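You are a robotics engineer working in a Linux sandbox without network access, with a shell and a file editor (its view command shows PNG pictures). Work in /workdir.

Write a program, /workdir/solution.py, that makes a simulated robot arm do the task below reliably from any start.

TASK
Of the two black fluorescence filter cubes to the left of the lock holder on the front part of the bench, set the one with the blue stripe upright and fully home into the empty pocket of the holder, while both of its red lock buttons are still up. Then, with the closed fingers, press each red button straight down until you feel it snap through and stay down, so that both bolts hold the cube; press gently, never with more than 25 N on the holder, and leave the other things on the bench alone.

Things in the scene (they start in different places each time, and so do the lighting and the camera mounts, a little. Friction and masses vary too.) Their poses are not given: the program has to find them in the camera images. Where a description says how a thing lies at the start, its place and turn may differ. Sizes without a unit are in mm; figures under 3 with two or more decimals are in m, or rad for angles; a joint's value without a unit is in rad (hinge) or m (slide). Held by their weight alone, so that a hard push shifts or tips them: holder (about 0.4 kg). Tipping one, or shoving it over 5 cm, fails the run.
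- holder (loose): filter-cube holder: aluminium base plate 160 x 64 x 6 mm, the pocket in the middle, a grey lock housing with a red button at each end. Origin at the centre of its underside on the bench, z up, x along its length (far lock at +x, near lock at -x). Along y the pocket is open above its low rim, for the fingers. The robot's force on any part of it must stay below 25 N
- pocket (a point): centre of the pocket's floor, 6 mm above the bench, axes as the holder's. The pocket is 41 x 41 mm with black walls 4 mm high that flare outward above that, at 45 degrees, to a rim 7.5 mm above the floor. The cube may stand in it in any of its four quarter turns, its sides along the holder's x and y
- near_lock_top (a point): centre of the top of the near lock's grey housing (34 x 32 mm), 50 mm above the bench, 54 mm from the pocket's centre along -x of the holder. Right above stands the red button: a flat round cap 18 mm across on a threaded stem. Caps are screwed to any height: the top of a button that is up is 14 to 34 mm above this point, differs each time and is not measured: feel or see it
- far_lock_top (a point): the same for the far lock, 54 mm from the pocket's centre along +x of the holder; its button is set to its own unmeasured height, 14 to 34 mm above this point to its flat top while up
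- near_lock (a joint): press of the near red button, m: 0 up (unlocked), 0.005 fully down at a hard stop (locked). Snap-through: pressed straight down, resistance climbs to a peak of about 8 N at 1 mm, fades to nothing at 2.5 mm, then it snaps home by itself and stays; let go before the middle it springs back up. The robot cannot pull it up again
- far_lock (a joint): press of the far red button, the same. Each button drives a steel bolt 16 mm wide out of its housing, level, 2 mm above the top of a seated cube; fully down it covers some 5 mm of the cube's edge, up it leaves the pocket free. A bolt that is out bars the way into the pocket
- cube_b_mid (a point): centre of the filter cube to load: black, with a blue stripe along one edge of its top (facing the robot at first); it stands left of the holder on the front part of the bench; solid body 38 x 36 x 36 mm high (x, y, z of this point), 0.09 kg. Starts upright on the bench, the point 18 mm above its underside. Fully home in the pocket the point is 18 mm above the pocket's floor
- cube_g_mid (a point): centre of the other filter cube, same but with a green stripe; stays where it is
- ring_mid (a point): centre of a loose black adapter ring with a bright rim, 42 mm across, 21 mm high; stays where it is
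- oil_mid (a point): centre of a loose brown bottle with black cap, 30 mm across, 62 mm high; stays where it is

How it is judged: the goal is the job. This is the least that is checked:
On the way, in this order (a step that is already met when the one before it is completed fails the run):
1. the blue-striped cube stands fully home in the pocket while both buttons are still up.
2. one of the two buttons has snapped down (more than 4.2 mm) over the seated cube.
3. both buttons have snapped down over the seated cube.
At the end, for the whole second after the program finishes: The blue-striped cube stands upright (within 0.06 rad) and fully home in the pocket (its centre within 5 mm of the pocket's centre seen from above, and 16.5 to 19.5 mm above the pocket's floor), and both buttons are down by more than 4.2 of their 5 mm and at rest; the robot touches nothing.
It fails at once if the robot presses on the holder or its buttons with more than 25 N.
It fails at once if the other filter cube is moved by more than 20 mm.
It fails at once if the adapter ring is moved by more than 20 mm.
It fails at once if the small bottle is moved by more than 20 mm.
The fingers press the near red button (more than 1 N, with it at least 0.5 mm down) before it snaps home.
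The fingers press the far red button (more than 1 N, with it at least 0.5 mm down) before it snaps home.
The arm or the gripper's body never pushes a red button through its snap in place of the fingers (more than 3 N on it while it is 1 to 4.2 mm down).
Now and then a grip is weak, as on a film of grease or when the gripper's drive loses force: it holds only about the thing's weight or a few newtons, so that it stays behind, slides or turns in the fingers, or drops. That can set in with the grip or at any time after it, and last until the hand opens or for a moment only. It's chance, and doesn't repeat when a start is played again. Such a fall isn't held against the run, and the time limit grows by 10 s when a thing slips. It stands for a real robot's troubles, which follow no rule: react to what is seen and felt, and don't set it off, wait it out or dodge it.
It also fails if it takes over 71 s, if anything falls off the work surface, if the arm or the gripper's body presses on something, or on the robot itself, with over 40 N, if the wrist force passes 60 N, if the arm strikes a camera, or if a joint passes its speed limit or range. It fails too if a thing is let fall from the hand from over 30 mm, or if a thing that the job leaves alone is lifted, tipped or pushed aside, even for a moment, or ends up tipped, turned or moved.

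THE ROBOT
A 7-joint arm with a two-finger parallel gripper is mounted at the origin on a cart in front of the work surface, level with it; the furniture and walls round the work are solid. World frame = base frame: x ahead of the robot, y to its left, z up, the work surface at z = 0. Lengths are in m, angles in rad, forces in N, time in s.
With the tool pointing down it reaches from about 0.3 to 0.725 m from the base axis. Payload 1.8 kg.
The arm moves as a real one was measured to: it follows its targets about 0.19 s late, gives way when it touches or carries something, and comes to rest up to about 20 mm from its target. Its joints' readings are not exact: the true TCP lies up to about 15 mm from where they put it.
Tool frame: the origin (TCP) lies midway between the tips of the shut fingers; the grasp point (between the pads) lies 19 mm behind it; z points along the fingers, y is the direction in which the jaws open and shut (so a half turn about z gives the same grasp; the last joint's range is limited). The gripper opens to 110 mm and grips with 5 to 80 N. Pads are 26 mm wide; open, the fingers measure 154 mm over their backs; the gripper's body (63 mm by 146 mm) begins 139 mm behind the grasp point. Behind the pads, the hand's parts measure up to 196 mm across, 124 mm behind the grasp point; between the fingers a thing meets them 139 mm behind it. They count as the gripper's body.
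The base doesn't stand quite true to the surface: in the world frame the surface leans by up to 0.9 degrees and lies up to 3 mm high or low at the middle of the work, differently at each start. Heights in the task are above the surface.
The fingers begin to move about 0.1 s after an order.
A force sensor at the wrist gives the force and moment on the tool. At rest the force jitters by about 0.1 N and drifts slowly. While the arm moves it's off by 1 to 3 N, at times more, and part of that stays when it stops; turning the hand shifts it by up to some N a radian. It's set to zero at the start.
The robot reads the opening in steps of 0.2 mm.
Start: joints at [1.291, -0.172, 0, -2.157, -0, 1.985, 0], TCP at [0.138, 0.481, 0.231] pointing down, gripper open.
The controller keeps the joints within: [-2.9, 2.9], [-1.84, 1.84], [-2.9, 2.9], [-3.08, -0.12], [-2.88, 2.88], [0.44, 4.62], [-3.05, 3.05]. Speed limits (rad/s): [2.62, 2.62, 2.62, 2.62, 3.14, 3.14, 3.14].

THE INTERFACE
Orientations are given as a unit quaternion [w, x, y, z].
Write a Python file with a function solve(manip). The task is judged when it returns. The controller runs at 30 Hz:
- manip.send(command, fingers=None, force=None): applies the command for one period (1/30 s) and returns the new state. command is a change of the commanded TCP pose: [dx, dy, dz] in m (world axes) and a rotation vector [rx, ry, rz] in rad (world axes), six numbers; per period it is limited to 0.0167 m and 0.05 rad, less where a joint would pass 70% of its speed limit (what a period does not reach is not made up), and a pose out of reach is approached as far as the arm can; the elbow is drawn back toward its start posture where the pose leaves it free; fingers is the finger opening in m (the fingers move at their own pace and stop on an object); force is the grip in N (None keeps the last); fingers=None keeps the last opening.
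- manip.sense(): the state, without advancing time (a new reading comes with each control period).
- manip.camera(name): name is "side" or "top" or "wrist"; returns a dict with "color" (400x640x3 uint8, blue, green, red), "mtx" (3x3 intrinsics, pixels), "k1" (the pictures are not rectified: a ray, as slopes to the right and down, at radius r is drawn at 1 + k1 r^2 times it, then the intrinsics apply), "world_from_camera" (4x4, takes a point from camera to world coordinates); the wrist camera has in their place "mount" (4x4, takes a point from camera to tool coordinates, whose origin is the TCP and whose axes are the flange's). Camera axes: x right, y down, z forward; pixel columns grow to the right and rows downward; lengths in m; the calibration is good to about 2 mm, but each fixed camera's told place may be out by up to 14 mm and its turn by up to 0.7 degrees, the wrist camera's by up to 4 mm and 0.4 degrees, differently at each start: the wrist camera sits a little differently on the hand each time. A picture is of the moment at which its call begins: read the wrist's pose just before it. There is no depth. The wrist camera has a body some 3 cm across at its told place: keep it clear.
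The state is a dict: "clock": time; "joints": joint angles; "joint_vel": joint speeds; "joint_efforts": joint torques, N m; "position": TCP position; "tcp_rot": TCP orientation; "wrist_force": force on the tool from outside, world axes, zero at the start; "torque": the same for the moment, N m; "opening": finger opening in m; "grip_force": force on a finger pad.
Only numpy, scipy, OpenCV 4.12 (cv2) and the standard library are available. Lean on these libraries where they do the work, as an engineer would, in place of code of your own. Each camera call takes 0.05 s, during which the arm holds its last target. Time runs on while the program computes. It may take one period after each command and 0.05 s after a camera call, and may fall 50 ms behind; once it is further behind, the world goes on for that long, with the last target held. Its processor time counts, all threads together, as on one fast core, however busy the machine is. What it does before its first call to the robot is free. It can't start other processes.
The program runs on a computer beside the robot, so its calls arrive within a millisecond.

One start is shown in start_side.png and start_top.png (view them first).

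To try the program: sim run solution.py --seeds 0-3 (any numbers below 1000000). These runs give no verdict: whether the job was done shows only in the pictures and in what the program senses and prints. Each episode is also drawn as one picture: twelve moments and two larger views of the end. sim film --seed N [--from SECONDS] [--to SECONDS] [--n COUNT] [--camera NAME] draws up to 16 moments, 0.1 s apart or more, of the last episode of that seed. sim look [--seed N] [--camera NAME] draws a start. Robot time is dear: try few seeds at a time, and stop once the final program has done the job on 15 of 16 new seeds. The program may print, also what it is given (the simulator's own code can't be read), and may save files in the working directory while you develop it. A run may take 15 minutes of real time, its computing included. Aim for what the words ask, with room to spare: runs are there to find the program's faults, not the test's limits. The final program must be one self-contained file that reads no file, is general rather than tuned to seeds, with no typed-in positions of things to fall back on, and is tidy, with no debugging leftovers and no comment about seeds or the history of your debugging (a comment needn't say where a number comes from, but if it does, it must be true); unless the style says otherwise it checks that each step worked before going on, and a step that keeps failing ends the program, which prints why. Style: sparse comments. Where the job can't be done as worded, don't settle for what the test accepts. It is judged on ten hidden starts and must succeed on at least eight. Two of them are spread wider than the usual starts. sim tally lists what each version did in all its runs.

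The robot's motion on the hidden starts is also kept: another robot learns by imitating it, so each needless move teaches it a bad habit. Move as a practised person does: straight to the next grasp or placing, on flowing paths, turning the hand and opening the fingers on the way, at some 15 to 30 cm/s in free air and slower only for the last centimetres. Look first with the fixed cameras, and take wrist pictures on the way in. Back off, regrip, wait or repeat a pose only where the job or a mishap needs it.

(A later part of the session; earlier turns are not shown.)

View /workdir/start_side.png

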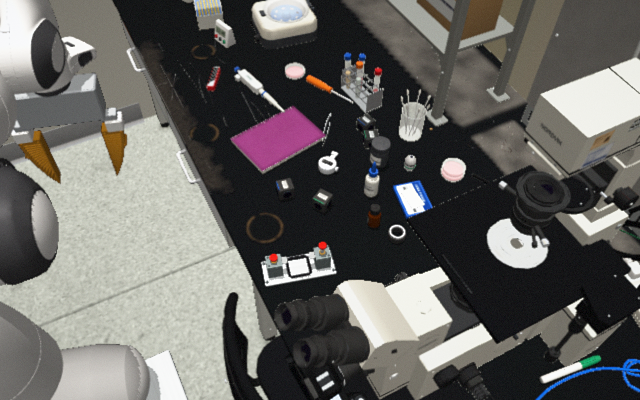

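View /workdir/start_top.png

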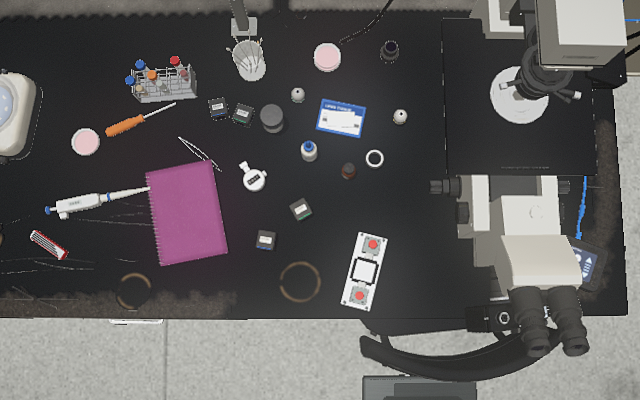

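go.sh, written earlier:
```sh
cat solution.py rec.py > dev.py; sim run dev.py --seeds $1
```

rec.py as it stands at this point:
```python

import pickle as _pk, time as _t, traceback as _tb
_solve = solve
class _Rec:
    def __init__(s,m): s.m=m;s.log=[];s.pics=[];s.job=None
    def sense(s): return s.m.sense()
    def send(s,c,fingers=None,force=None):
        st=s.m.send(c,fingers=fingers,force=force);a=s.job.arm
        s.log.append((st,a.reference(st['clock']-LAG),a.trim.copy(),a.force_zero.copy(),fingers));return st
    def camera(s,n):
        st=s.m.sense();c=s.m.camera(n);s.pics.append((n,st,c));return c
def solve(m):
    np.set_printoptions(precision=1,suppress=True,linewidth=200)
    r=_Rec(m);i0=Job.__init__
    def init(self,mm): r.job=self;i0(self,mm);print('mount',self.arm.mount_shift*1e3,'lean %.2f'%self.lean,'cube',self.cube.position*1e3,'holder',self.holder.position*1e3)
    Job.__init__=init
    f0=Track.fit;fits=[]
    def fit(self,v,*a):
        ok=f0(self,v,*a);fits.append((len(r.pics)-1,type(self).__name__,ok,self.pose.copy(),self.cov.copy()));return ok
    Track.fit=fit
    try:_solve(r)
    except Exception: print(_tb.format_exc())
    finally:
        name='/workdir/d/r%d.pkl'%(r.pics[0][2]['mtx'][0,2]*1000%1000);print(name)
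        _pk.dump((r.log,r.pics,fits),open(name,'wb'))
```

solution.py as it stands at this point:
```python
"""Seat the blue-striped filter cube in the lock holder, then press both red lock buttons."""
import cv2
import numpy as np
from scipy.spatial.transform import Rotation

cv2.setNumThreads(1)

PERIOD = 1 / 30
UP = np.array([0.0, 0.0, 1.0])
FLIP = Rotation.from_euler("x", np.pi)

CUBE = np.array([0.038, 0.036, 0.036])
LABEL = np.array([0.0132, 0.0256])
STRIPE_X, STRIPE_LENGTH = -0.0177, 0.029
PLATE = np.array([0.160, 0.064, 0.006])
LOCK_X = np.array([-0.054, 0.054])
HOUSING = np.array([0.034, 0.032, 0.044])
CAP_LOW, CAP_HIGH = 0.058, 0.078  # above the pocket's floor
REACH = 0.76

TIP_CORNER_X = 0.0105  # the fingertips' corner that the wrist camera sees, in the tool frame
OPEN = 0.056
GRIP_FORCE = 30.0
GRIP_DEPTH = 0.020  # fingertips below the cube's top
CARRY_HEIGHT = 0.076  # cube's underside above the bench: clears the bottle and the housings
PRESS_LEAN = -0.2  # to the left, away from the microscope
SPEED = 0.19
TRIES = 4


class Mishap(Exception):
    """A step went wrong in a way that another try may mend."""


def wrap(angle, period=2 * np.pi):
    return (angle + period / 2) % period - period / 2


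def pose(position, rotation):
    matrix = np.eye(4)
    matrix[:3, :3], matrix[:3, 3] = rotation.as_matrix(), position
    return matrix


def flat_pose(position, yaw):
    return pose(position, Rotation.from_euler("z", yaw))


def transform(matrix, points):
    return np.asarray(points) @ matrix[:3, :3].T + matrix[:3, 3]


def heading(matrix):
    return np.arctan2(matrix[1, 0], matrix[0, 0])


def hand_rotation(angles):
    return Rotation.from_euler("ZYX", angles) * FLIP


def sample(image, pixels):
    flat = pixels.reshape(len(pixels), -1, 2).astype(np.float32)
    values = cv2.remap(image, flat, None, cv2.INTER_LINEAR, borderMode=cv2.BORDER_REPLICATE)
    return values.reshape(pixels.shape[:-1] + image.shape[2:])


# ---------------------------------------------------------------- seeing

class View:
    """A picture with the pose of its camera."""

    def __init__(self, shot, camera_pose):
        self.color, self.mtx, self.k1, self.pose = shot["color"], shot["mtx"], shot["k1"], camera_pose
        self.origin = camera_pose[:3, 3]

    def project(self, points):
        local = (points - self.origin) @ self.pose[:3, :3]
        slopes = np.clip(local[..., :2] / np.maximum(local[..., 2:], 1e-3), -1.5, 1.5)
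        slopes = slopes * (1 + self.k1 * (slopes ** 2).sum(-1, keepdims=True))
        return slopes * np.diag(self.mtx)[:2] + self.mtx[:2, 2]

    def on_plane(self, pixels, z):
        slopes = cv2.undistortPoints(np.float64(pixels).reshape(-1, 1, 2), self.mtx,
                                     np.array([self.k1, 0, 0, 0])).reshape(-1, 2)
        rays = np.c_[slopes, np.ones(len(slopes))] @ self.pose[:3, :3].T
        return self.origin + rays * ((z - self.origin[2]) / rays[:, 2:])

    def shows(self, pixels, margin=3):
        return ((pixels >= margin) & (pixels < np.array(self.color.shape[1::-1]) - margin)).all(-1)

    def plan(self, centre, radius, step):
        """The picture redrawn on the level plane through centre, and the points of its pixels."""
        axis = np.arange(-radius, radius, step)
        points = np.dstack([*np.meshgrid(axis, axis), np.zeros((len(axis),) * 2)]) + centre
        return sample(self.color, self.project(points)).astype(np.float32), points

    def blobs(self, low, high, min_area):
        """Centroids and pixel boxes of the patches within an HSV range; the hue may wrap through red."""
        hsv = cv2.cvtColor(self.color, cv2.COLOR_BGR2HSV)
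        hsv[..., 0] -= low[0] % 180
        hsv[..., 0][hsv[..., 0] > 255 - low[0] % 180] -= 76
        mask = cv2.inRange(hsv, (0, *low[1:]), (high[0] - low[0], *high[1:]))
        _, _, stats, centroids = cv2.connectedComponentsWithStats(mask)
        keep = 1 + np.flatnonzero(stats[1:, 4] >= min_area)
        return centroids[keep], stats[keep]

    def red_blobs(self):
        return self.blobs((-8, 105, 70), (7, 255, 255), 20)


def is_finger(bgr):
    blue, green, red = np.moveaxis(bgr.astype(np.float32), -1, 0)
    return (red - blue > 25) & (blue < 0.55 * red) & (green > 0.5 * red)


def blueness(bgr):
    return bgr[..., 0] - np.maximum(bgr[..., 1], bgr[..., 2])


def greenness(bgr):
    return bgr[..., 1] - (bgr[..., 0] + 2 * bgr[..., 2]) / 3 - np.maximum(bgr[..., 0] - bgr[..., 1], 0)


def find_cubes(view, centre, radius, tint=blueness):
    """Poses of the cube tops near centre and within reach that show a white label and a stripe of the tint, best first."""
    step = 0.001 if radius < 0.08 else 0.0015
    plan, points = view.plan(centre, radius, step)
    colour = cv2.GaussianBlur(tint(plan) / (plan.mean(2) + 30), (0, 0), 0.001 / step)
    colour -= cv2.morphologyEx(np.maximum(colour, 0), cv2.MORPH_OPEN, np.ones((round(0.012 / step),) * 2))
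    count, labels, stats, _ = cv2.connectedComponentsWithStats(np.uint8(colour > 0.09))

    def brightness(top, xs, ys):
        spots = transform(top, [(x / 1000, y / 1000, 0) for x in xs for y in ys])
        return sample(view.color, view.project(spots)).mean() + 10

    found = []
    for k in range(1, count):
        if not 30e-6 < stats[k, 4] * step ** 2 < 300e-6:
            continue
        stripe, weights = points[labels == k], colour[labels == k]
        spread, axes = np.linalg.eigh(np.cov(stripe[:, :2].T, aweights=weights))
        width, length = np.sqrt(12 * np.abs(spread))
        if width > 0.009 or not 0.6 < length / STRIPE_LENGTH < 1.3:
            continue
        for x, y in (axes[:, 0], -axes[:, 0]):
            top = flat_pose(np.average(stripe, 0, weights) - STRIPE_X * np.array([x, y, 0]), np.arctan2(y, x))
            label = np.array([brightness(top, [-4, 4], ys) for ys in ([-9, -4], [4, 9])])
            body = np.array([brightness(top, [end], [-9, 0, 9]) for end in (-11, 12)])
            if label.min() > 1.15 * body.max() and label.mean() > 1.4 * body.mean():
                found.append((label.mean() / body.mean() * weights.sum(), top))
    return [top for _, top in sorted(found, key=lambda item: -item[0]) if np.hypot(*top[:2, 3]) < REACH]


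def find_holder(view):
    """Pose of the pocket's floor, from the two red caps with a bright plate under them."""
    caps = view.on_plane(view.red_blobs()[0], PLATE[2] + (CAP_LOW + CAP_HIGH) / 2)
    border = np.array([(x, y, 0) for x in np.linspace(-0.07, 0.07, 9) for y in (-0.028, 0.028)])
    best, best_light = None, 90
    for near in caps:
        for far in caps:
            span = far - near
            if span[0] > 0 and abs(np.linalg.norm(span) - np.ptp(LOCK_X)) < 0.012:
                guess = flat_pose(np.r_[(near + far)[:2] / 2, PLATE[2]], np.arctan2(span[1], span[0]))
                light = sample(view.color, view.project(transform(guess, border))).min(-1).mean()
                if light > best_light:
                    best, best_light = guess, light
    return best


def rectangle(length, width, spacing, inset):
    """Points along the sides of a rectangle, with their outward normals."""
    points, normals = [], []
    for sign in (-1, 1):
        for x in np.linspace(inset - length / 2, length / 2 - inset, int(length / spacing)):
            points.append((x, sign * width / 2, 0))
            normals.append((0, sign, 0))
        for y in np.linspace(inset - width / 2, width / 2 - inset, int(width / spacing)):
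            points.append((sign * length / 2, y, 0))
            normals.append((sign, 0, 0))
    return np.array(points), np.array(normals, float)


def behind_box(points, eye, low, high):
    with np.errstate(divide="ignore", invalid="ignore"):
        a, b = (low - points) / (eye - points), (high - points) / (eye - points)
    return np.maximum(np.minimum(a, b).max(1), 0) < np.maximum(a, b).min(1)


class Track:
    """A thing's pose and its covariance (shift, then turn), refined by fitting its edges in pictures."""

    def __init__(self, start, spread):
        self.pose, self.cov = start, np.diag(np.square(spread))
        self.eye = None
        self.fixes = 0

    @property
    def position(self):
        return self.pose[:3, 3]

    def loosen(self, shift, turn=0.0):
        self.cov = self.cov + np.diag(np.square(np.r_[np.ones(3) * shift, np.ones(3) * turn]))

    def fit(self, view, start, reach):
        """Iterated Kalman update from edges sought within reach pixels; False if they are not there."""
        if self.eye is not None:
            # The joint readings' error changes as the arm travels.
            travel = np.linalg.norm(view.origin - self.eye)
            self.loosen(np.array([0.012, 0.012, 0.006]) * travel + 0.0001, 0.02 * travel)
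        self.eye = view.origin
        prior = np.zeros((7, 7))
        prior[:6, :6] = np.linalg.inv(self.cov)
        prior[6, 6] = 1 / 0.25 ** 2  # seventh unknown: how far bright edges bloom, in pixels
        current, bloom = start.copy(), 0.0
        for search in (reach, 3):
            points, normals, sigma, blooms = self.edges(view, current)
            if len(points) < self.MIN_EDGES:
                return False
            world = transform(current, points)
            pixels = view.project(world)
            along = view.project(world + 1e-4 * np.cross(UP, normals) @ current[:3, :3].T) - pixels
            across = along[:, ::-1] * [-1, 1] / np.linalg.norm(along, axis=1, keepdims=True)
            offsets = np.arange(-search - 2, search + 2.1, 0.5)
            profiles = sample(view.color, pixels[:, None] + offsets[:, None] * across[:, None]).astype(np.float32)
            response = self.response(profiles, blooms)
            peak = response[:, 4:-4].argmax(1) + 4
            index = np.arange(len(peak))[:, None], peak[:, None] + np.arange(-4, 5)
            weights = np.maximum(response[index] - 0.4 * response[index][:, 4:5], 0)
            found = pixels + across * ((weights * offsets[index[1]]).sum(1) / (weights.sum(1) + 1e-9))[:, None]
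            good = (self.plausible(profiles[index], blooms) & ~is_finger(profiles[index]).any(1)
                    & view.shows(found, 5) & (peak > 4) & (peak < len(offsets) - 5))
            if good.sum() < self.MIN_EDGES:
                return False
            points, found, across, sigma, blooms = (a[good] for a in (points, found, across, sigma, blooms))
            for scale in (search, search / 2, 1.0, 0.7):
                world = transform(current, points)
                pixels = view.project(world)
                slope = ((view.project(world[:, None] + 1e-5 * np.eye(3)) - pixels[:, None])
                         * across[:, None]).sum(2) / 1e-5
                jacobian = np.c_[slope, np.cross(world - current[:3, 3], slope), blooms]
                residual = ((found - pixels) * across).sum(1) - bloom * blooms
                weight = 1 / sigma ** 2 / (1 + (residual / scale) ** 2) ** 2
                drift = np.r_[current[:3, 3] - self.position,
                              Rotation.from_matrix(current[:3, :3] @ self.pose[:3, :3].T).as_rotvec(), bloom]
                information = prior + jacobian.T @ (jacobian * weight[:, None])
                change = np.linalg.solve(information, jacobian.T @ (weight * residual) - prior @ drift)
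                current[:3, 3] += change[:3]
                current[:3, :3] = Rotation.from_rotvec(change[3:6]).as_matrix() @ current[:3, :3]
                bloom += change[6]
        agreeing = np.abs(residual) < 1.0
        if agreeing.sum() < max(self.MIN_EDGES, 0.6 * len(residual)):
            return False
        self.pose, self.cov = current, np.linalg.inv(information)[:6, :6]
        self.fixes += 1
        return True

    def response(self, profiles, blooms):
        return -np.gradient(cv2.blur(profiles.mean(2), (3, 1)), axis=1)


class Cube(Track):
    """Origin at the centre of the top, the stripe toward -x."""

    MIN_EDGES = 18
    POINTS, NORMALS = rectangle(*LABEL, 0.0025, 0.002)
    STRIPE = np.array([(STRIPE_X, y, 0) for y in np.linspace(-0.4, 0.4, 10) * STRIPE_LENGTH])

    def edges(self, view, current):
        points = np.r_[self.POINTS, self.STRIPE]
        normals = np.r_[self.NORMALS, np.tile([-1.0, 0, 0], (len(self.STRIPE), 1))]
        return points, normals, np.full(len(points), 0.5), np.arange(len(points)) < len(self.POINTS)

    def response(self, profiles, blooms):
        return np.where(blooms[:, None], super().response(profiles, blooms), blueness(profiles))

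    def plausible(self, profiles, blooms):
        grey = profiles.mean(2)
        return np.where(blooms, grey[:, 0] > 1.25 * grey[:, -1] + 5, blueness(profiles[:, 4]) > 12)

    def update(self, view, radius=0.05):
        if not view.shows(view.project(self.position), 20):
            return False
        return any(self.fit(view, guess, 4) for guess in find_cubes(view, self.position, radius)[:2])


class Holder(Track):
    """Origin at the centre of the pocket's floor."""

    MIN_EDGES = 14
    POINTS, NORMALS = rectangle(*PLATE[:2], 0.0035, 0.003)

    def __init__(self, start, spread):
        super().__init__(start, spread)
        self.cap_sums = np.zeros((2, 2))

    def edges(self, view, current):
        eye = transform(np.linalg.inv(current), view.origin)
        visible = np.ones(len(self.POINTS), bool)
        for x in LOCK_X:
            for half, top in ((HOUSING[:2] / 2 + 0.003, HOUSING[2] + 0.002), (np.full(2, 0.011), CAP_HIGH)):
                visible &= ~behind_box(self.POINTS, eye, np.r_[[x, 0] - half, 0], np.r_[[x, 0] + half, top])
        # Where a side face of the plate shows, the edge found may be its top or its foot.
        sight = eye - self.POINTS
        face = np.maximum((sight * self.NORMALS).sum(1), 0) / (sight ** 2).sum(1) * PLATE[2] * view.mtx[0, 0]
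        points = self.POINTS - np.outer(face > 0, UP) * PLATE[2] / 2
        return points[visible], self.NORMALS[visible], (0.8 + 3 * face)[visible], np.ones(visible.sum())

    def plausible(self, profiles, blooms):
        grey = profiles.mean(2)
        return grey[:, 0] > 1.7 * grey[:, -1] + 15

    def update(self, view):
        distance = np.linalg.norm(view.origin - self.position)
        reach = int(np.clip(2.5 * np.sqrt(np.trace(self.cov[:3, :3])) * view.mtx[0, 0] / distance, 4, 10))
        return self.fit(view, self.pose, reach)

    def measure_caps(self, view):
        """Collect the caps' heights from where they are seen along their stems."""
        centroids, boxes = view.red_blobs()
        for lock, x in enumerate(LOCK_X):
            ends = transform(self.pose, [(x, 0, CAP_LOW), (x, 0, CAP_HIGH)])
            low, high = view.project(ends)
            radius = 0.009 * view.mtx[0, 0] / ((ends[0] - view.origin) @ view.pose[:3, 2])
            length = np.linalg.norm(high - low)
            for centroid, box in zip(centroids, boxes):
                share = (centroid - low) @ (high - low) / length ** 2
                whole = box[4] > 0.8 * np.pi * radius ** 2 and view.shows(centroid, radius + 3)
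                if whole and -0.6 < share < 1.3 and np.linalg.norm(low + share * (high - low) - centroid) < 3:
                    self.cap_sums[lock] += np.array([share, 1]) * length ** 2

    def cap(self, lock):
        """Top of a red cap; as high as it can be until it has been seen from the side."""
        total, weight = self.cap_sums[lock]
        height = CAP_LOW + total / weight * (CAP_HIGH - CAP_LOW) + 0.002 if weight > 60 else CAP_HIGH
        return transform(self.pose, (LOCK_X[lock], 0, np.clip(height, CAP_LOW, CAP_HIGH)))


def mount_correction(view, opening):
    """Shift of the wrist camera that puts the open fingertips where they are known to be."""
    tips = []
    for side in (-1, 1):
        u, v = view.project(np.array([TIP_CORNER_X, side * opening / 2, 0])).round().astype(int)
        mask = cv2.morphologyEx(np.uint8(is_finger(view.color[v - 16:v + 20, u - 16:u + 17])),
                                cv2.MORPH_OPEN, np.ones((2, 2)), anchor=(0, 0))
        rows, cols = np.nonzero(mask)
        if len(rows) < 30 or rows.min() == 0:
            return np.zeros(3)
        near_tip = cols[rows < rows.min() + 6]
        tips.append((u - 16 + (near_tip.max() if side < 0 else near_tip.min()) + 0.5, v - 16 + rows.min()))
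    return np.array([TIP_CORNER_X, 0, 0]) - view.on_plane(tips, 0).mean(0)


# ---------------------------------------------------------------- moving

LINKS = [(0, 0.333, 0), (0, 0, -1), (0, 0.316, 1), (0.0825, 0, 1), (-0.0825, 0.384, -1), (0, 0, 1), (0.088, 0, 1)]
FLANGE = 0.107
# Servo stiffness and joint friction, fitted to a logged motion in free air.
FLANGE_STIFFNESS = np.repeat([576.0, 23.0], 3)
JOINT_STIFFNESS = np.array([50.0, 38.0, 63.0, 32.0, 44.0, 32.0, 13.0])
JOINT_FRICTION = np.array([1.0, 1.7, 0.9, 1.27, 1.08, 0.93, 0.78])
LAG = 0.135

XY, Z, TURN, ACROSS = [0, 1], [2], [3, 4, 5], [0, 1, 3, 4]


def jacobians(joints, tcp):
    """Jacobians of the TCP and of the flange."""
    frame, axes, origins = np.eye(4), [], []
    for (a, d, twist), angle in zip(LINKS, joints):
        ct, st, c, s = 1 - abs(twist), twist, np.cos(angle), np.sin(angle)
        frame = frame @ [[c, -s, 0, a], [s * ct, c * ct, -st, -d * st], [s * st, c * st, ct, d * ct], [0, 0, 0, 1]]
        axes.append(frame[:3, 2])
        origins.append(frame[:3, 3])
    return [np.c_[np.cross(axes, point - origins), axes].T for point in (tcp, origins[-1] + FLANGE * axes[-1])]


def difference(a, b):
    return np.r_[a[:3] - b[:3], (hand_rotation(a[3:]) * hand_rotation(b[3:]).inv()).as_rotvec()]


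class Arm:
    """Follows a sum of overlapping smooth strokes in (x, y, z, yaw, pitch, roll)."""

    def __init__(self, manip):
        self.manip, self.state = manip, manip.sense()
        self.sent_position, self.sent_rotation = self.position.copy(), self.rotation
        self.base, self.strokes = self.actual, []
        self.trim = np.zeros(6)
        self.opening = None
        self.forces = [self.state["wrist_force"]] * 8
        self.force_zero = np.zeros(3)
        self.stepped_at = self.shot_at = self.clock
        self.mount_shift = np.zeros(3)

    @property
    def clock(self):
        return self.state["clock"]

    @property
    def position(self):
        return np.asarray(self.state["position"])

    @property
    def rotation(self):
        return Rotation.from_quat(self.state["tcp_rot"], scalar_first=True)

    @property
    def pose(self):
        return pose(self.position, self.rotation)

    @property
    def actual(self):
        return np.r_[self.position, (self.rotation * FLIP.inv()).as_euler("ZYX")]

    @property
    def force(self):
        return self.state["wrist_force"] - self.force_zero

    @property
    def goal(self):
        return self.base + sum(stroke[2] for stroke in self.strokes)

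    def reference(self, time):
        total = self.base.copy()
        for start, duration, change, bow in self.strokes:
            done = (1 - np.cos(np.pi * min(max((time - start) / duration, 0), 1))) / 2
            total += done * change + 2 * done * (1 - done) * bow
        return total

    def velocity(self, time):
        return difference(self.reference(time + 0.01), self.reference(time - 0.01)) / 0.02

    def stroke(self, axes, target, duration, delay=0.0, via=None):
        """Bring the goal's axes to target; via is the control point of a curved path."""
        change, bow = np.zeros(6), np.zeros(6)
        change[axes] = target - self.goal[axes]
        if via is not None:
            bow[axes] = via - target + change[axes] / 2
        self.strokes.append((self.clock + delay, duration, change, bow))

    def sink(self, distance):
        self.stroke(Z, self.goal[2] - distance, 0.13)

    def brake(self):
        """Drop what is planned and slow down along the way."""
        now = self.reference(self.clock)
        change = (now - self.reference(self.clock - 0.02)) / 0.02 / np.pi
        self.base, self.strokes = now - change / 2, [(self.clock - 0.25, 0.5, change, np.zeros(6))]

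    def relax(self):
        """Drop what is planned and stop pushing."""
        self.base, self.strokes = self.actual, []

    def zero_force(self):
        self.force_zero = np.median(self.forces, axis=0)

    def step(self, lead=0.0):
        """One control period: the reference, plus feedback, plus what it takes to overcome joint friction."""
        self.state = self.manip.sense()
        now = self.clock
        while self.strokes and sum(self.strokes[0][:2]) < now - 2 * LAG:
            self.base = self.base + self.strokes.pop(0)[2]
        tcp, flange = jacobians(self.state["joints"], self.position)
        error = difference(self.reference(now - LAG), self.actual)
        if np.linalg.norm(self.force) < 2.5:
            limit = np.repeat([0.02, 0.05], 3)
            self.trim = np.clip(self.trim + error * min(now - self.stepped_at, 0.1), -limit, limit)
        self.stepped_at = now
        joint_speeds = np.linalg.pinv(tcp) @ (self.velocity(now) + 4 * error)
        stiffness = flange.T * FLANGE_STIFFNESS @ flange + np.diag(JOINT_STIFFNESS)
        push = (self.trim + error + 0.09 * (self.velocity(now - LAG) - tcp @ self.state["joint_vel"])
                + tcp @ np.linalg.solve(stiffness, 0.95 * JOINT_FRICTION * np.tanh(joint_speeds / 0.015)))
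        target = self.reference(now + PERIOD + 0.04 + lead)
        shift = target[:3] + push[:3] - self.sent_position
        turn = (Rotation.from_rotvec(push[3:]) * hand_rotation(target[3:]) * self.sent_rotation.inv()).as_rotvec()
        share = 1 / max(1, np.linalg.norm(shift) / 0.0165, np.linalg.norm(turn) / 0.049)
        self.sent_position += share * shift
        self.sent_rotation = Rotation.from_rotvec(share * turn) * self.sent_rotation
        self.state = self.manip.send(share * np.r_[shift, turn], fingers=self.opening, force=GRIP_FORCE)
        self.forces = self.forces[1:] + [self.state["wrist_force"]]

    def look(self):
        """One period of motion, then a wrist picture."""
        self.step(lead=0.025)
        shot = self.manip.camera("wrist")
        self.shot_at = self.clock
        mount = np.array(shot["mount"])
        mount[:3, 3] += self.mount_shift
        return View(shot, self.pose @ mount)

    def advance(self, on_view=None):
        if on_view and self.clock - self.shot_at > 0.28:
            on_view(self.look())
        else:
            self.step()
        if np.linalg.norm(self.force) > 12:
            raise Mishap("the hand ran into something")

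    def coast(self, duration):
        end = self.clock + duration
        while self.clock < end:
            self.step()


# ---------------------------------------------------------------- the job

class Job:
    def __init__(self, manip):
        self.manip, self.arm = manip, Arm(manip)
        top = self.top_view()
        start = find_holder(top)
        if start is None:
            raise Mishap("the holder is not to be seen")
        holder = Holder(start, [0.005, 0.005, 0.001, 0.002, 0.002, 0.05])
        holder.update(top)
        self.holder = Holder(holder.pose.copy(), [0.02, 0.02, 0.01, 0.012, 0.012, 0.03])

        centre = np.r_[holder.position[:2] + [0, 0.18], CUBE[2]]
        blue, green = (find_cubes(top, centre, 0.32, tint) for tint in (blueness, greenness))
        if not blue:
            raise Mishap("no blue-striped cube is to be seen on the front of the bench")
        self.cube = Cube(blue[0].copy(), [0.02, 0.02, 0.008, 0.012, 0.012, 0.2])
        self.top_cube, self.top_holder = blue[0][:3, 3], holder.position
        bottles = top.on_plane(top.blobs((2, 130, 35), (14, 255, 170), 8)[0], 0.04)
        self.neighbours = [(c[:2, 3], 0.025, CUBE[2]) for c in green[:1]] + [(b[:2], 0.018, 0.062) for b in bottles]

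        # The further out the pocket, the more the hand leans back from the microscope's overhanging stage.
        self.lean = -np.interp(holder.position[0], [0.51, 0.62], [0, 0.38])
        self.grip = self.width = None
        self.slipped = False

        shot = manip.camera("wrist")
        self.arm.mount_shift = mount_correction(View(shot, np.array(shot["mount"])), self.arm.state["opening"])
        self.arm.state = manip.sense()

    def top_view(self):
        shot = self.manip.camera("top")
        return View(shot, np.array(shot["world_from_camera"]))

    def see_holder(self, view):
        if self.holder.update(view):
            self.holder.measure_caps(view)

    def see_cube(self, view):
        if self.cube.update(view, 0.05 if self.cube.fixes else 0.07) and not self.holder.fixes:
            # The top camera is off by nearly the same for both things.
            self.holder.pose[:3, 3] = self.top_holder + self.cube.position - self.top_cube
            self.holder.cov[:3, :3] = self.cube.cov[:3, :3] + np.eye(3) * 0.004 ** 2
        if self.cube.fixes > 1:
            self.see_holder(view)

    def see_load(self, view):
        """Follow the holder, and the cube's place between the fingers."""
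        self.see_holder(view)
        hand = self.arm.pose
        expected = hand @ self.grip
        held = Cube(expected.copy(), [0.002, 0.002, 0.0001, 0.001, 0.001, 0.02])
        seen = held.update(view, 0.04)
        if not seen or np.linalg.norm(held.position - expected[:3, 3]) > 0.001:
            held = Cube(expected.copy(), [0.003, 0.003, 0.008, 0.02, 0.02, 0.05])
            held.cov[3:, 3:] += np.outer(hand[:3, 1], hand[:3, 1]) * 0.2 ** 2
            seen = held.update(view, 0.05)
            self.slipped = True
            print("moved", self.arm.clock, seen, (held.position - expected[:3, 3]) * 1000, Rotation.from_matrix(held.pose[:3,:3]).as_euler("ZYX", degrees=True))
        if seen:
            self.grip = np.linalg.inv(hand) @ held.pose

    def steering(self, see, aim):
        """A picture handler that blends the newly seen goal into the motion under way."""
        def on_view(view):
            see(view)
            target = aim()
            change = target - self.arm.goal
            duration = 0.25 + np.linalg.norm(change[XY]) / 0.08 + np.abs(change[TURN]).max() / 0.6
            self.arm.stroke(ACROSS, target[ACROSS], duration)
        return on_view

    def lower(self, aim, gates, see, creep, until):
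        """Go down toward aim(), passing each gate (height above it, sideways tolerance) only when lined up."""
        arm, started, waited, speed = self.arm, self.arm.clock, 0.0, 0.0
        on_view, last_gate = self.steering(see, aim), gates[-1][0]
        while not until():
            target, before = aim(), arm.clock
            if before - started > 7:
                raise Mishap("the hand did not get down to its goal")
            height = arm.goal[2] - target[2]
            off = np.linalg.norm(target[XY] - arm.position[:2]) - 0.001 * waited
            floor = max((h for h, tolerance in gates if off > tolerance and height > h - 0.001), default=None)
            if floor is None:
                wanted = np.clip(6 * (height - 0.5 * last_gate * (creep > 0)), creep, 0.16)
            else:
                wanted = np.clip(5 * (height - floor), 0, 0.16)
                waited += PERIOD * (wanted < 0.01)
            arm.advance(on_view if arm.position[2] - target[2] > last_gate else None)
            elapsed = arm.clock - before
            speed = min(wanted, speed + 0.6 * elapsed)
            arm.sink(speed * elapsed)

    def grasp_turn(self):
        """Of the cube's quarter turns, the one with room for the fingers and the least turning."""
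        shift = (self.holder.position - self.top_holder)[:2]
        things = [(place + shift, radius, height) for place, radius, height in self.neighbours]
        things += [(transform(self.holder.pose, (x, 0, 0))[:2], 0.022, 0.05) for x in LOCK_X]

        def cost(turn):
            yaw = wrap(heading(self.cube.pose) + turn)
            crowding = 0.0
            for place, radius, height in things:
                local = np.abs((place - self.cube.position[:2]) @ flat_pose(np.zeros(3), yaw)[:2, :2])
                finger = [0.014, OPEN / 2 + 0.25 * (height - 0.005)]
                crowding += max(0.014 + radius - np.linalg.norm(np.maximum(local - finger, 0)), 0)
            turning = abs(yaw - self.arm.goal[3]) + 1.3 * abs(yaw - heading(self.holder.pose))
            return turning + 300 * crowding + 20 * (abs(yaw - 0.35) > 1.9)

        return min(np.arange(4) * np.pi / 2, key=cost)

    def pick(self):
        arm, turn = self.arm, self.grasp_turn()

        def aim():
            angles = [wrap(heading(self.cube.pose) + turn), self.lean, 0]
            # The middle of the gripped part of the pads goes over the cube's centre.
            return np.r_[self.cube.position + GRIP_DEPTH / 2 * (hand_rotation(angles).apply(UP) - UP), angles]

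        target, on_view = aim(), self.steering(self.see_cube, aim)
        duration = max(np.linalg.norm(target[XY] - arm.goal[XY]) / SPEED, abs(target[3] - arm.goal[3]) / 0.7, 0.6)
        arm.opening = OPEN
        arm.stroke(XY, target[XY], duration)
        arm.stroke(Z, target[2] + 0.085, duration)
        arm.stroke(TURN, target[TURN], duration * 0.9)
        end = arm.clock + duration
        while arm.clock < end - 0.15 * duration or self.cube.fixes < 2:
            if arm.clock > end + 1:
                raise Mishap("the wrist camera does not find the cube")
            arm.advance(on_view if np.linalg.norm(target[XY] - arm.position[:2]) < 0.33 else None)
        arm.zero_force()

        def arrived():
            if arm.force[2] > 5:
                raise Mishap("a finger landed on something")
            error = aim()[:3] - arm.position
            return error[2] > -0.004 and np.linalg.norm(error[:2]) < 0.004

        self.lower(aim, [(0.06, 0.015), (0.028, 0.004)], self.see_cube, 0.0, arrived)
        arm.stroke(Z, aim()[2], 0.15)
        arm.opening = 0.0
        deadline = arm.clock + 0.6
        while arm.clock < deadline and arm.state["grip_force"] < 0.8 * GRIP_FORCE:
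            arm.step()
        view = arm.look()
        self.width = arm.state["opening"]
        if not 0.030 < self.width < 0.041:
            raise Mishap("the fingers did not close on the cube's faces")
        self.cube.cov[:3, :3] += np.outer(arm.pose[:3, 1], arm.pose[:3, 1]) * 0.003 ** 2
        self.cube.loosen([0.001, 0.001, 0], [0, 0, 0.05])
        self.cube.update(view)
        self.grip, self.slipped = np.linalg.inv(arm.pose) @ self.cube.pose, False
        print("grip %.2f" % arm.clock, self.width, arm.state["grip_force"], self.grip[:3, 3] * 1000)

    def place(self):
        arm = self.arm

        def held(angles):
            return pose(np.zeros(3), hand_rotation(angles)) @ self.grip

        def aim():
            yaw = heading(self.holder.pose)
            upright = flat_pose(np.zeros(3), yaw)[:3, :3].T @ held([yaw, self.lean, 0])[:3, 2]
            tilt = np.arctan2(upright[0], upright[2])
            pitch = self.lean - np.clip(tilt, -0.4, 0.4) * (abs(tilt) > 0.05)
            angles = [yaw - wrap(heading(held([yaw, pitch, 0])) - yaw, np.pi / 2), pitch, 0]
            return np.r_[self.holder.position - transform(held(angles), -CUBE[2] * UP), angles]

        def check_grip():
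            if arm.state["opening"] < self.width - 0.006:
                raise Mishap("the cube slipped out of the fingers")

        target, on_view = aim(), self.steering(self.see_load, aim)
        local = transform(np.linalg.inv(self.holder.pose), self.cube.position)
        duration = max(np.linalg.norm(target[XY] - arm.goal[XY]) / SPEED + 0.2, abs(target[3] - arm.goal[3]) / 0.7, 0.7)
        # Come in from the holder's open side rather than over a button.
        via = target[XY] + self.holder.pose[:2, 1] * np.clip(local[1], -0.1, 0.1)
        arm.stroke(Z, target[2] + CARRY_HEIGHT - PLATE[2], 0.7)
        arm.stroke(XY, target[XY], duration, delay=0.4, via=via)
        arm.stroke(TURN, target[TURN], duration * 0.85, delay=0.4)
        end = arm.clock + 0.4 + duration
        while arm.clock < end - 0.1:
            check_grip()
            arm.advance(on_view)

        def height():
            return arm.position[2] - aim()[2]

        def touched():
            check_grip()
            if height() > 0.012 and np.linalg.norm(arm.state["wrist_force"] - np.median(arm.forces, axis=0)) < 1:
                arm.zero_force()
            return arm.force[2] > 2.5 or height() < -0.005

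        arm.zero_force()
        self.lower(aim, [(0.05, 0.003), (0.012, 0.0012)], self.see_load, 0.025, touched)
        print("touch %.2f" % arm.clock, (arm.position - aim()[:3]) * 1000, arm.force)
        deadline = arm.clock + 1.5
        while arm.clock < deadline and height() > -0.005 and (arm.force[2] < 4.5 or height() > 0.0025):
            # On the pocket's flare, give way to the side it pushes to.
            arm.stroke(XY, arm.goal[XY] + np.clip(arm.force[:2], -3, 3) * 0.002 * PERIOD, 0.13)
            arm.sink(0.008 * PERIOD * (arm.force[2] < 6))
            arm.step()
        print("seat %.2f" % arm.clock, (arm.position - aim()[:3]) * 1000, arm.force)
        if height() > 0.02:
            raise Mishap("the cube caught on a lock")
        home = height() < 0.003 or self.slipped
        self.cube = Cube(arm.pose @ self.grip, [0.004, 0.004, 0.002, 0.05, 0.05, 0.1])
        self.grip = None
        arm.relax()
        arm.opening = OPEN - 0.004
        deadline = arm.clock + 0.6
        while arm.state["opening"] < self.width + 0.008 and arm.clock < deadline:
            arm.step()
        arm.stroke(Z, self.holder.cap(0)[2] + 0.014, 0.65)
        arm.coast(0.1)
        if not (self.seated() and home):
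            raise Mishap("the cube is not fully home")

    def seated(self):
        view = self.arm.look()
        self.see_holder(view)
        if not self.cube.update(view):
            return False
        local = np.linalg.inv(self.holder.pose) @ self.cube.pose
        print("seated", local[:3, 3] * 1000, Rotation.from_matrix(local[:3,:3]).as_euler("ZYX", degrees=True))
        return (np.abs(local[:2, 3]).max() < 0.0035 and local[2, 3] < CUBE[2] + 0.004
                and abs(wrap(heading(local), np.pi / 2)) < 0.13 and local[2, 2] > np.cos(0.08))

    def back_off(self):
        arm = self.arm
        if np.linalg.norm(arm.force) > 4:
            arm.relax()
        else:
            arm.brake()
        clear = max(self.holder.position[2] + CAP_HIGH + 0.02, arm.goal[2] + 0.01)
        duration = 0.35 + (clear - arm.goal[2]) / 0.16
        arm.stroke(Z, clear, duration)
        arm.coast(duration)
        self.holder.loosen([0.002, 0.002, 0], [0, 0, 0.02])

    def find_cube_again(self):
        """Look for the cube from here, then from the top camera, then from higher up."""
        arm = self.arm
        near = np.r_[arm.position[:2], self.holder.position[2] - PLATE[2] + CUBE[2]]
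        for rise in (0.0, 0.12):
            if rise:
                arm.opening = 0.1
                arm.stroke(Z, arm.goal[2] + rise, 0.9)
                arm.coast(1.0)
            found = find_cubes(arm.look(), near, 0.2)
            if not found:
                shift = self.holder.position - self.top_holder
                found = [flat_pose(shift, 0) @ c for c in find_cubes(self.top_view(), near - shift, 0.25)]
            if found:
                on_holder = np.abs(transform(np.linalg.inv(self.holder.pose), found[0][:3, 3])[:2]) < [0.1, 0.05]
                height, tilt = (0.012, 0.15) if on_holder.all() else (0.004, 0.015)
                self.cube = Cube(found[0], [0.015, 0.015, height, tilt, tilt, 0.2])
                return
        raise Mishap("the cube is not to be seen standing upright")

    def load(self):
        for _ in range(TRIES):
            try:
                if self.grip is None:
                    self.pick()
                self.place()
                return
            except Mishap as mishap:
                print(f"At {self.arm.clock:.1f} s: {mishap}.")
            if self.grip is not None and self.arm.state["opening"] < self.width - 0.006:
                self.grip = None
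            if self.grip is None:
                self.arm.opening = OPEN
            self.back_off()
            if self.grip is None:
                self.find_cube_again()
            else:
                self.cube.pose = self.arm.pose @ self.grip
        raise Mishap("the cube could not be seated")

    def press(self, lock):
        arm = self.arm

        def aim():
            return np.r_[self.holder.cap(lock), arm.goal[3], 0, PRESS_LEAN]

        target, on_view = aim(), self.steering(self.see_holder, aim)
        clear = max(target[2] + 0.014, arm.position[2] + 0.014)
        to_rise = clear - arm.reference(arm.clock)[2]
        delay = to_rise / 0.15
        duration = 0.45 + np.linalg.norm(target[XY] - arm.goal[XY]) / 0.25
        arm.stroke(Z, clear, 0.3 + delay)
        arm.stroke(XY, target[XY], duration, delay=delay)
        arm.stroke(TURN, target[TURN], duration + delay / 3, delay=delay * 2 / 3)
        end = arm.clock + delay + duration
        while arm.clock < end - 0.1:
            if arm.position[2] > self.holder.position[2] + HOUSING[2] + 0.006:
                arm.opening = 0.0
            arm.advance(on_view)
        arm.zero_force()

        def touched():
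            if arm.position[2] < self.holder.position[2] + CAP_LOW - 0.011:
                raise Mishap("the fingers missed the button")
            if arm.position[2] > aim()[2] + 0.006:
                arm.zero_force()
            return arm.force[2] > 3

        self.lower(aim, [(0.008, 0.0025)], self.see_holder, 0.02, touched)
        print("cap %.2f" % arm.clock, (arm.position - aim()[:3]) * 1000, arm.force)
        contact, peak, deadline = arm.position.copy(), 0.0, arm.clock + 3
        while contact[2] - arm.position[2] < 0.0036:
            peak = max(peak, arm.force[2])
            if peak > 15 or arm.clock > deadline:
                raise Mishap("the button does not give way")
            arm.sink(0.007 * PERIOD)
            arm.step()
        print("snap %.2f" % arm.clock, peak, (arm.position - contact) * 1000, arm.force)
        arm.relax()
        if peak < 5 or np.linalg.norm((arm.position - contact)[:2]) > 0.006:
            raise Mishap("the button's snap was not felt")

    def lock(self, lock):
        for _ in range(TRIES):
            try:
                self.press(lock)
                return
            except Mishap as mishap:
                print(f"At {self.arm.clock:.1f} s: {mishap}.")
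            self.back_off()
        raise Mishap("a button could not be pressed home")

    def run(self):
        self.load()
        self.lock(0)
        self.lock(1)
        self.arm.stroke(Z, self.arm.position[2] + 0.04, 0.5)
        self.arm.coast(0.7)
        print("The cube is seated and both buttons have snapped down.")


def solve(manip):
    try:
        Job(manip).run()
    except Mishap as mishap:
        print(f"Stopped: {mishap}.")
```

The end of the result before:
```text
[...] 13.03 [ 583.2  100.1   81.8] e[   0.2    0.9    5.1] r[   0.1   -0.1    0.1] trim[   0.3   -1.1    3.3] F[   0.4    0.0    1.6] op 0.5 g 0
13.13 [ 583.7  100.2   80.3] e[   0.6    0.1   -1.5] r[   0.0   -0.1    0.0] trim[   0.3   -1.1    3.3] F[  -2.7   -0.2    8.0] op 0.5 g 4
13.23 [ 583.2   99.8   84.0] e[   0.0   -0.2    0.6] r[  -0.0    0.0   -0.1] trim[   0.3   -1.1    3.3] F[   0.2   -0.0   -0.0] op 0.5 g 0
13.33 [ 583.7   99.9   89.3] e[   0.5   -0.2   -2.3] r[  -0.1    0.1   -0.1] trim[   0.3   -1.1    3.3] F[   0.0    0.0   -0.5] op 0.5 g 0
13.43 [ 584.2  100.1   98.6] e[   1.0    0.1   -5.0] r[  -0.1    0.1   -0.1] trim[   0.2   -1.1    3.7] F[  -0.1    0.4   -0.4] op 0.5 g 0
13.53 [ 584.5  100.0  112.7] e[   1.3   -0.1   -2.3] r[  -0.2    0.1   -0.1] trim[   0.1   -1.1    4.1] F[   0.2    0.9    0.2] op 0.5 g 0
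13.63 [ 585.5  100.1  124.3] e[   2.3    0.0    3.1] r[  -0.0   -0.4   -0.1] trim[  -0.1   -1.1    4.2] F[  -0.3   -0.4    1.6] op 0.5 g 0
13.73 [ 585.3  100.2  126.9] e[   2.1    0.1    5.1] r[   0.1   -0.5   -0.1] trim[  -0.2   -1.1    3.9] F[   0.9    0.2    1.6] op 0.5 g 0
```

```bash
cd /workdir; python3 - <<'E'
s=open('solution.py').read()
def rp(a,b):
    global s
    assert s.count(a)==1,a
    s=s.replace(a,b)
rp("""        joint_speeds = np.linalg.pinv(tcp) @ (self.velocity(now) + 4 * error)
""","""        speeds = np.asarray(self.state["joint_vel"])
        wanted = speeds + np.linalg.pinv(tcp) @ (self.velocity(now) + 3 * error - tcp @ speeds)
        acceleration = (self.velocity(now + 0.08) - self.velocity(now)) / 0.08
""")
rp("""        push = (self.trim + error + 0.09 * (self.velocity(now - LAG) - tcp @ self.state["joint_vel"])
                + tcp @ np.linalg.solve(stiffness, 0.95 * JOINT_FRICTION * np.tanh(joint_speeds / 0.015)))""",
"""        push = (self.trim + 0.8 * error + 0.08 * (self.velocity(now - LAG) - tcp @ speeds) + 0.004 * acceleration
                + tcp @ np.linalg.solve(stiffness, 0.9 * JOINT_FRICTION * np.tanh(wanted / 0.015)))""")
rp("[1.0, 1.7, 0.9,","[0.7, 1.7, 0.6,")
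rp("self.goal[2] - distance, 0.13)","self.goal[2] - distance, 0.13, delay=0.07)")
rp("        self.base, self.strokes = self.actual, []\n\n    def zero","        self.base, self.strokes = self.actual, []\n        self.relaxed_at = self.clock\n\n    def zero")
rp("self.stepped_at = self.shot_at = self.clock","self.stepped_at = self.shot_at = self.relaxed_at = self.clock")
rp("np.linalg.norm(self.force) > 12:","np.linalg.norm(self.force) > 12 and self.clock > self.relaxed_at + 0.3:")
rp("""            if floor is None:
                wanted = np.clip(6 * (height - 0.5 * last_gate * (creep > 0)), creep, 0.16)
            else:
                wanted = np.clip(5 * (height - floor), 0, 0.16)
                waited += PERIOD * (wanted < 0.01)
""","""            room = max(height - (0.5 * last_gate if floor is None else floor), 0)
            wanted = max(min(np.sqrt(0.6 * room), 10 * room, 0.16), creep * (floor is None))
            waited += PERIOD * (wanted < 0.01)
""")
rp("[(0.06, 0.015), (0.028, 0.004)]","[(0.06, 0.015), (0.028, 0.004), (0.0, 0.01)]")
rp("arm.advance(on_view if arm.position[2] - target[2] > last_gate else None)","arm.advance(on_view if arm.position[2] - target[2] > 0.01 else None)")
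open('solution.py','w').write(s)
E
sed -i 's/a.force_zero.copy(),fingers))/a.force_zero.copy(),fingers,a.sent_position.copy(),a.sent_rotation.as_quat()))/' rec.py
sh go.sh 5,9,38,62 | tee /tmp/o
```

```text
seed 5: ran (14.95 s)
  peaks (forces smoothed over 0.04 s; joint_speed as a share of its limit): {'wrist_N': 9.27, 'joint_speed': 0.36}
  printed:
    mount [-5.7  0.6  0. ] lean -0.38 cube [538.1 444.6  36. ] holder [643.6 142.6   6. ]
    grip 3.18 0.03612 29.994055796860266 [  8.5   0.8 -17.9]
    moved 4.45 True [-4.9 -1.5 -3.8] [-73.3  -0.1   2.5]
    moved 4.7667 True [ 5.7  0.3 -2.4] [-86.9  -0.1  10.6]
    touch 6.03 [ 0.4 -0.9 30.7] [-1.2 -1.   4.2]
    seat 7.55 [ 0.4 -0.  -0. ] [-0.1 -0.  -1.2]
    seated [-2.8 -0.6 36.4] [-90.5   0.5  -0.7]
    cap 9.97 [ 0.3  0.5 -1.8] [-0.7  0.2  3.2]
    snap 10.47 7.6862478602544115 [-0.   0.3 -4.3] [-0.1  0.5  1.6]
    cap 12.45 [ 0.9 -0.9  0.6] [-0.6 -0.1  3.1]
    snap 12.95 8.096980132753318 [ 0.1  0.3 -3.9] [-0.1 -0.2  1.2]
    The cube is seated and both buttons have snapped down.
    /workdir/d/r924.pkl
seed 9: ran (14.42 s)
  peaks (forces smoothed over 0.04 s; joint_speed as a share of its limit): {'wrist_N': 12.64, 'joint_speed': 0.32}
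  printed:
    mount [0.1 2.6 0. ] lean -0.06 cube [598.3 323.4  36. ] holder [525.9  78.8   6.1]
    grip 3.58 0.033884000000000004 29.97924030352806 [ -1.9   3.3 -20.5]
    touch 7.05 [-0.5 -0.2  0.1] [-2.6 -0.8 11.5]
    seat 7.05 [-0.5 -0.2  0.1] [-2.6 -0.8 11.5]
    seated [-0.2 -0.  34.1] [-0.4 -0.1 -0.3]
    cap 9.23 [-0.2  0.3  0.2] [-0.5  0.2  3.3]
    snap 9.97 8.043588234115733 [ 0.1  0.4 -4.9] [-0.5  0.2  2.8]
    cap 11.78 [0.3 0.6 0.4] [-1.2 -0.1  3.4]
    snap 12.42 7.835208966962641 [-0.   0.2 -4.7] [-0.6  0.4  2. ]
    The cube is seated and both buttons have snapped down.
    /workdir/d/r924.pkl
seed 38: ran (19.47 s)
  peaks (forces smoothed over 0.04 s; joint_speed as a share of its limit): {'wrist_N': 13.05, 'joint_speed': 0.37}
  printed:
    mount [ 1.3 -0.2  0. ] lean -0.06 cube [534.1 312.6  36. ] holder [528.6  87.8   6. ]
    grip 3.28 0.03612 29.997413522233956 [  0.2  -0.9 -20.2]
    moved 3.6 False [0. 0. 0.] [-16.6  -0.9   0. ]
    moved 3.9167 False [0. 0. 0.] [-18.1  -0.9   0.4]
    moved 4.2333 False [0. 0. 0.] [-29.6  -0.8   0.2]
    moved 4.55 False [0. 0. 0.] [-48.8  -1.    0.1]
    moved 4.8667 True [ 3.4  1.  -8.7] [-70.8  -1.    1.8]
    moved 5.1833 False [0. 0. 0.] [-84.7  -0.9   1.8]
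    moved 5.5 False [0. 0. 0.] [-86.4  -0.8   1.8]
    moved 5.8167 False [0. 0. 0.] [-86.3  -0.6   2.2]
    moved 6.1333 False [0. 0. 0.] [-86.1  -0.8   2. ]
    touch 6.78 [ 1.1 -0.4 -5.3] [ 0.  -0.1 -0.3]
    seat 6.78 [ 1.1 -0.4 -5.3] [ 0.  -0.1 -0.3]
    seated [-4.5 -0.6 32.2] [-90.6   0.1   1.6]
    At 7.1 s: the cube is not fully home.
    grip 9.68 0.035948 29.993250313577846 [  0.1  -0.1 -19.7]
    moved 10.6333 False [0. 0. 0.] [-86.1   0.6   2.7]
    moved 11.5833 False [0. 0. 0.] [-85.9   0.3   2.5]
    touch 12.10 [ 0.5  0.1 -3. ] [-2.3  1.3 10.2]
    seat 12.10 [ 0.5  0.1 -3. ] [-2.3  1.3 10.2]
    seated [ 0.8 -0.6 33.3] [-90.    0.8   1.3]
    cap 14.42 [-0.2  0.5 -1.8] [-1.  -0.2  3.4]
    snap 14.98 7.982993670483867 [ 0.1  0.2 -4.4] [-0.3  0.2  0.9]
    cap 17.00 [ 1.  -0.2 -1.6] [-0.5  0.1  3.5]
    snap 17.47 7.520913906474675 [-0.   0.2 -4.2] [ 0.  -0.1  0.8]
    The cube is seated and both buttons have snapped down.
    /workdir/d/r924.pkl
seed 62: ran (24.57 s)
  peaks (forces smoothed over 0.04 s; joint_speed as a share of its limit): {'wrist_N': 4.66, 'joint_speed': 0.16}
  printed:
    mount [-0.3  2.1  0. ] lean -0.03 cube [437.9 308.5  36. ] holder [520.1  96.9   6. ]
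    grip 2.92 0.034056 29.979676961829682 [ -0.4   0.2 -20.9]
    touch 5.90 [-0.8 -0.1  1.6] [-1.7 -0.9  7.5]
    seat 5.90 [-0.8 -0.1  1.6] [-1.7 -0.9  7.5]
    seated [-2.1 -6.7 35. ] [ 3.1 -3.8  1. ]
    At 6.2 s: the cube is not fully home.
    grip 8.88 0.03612 28.910981728331535 [  0.9   2.4 -20.7]
    touch 11.23 [-0.5 -0.5 -0.9] [-1.2  0.3  2.5]
    seat 11.33 [-0.4 -0.4 -3.1] [-1.5 -0.   4.7]
    seated [-2.6 -4.9 32. ] [ 1.2 -2.  13.2]
    At 11.6 s: the cube is not fully home.
    grip 14.35 0.034056 29.983279952866724 [  0.6   0.4 -20. ]
    touch 16.70 [-0.5 -0.6 -1.5] [-1.8  0.   2.5]
    seat 16.80 [-0.1 -0.4 -3.1] [-1.8 -0.5  4.7]
    seated [-1.3 -7.  31.2] [-2.9 -4.1  7.9]
    At 17.1 s: the cube is not fully home.
    grip 19.78 0.034228 29.985885177463842 [ -1.3   0.2 -20.8]
    touch 22.13 [-0.3 -0.7 -1.4] [-1.9 -0.6  6.7]
    seat 22.13 [-0.3 -0.7 -1.4] [-1.9 -0.6  6.7]
    seated [-3.6 -7.6 32.9] [ 0.8 -1.5  2.8]
    At 22.5 s: the cube is not fully home.
    Stopped: the cube could not be seated.
    /workdir/d/r924.pkl
seed 5 drawn, picture: /workdir/pics/film_8_5.png
seed 9 drawn, picture: /workdir/pics/film_8_9.png
seed 38 drawn, picture: /workdir/pics/film_8_38.png
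seed 62 drawn, picture: /workdir/pics/film_8_62.png
4 run
```

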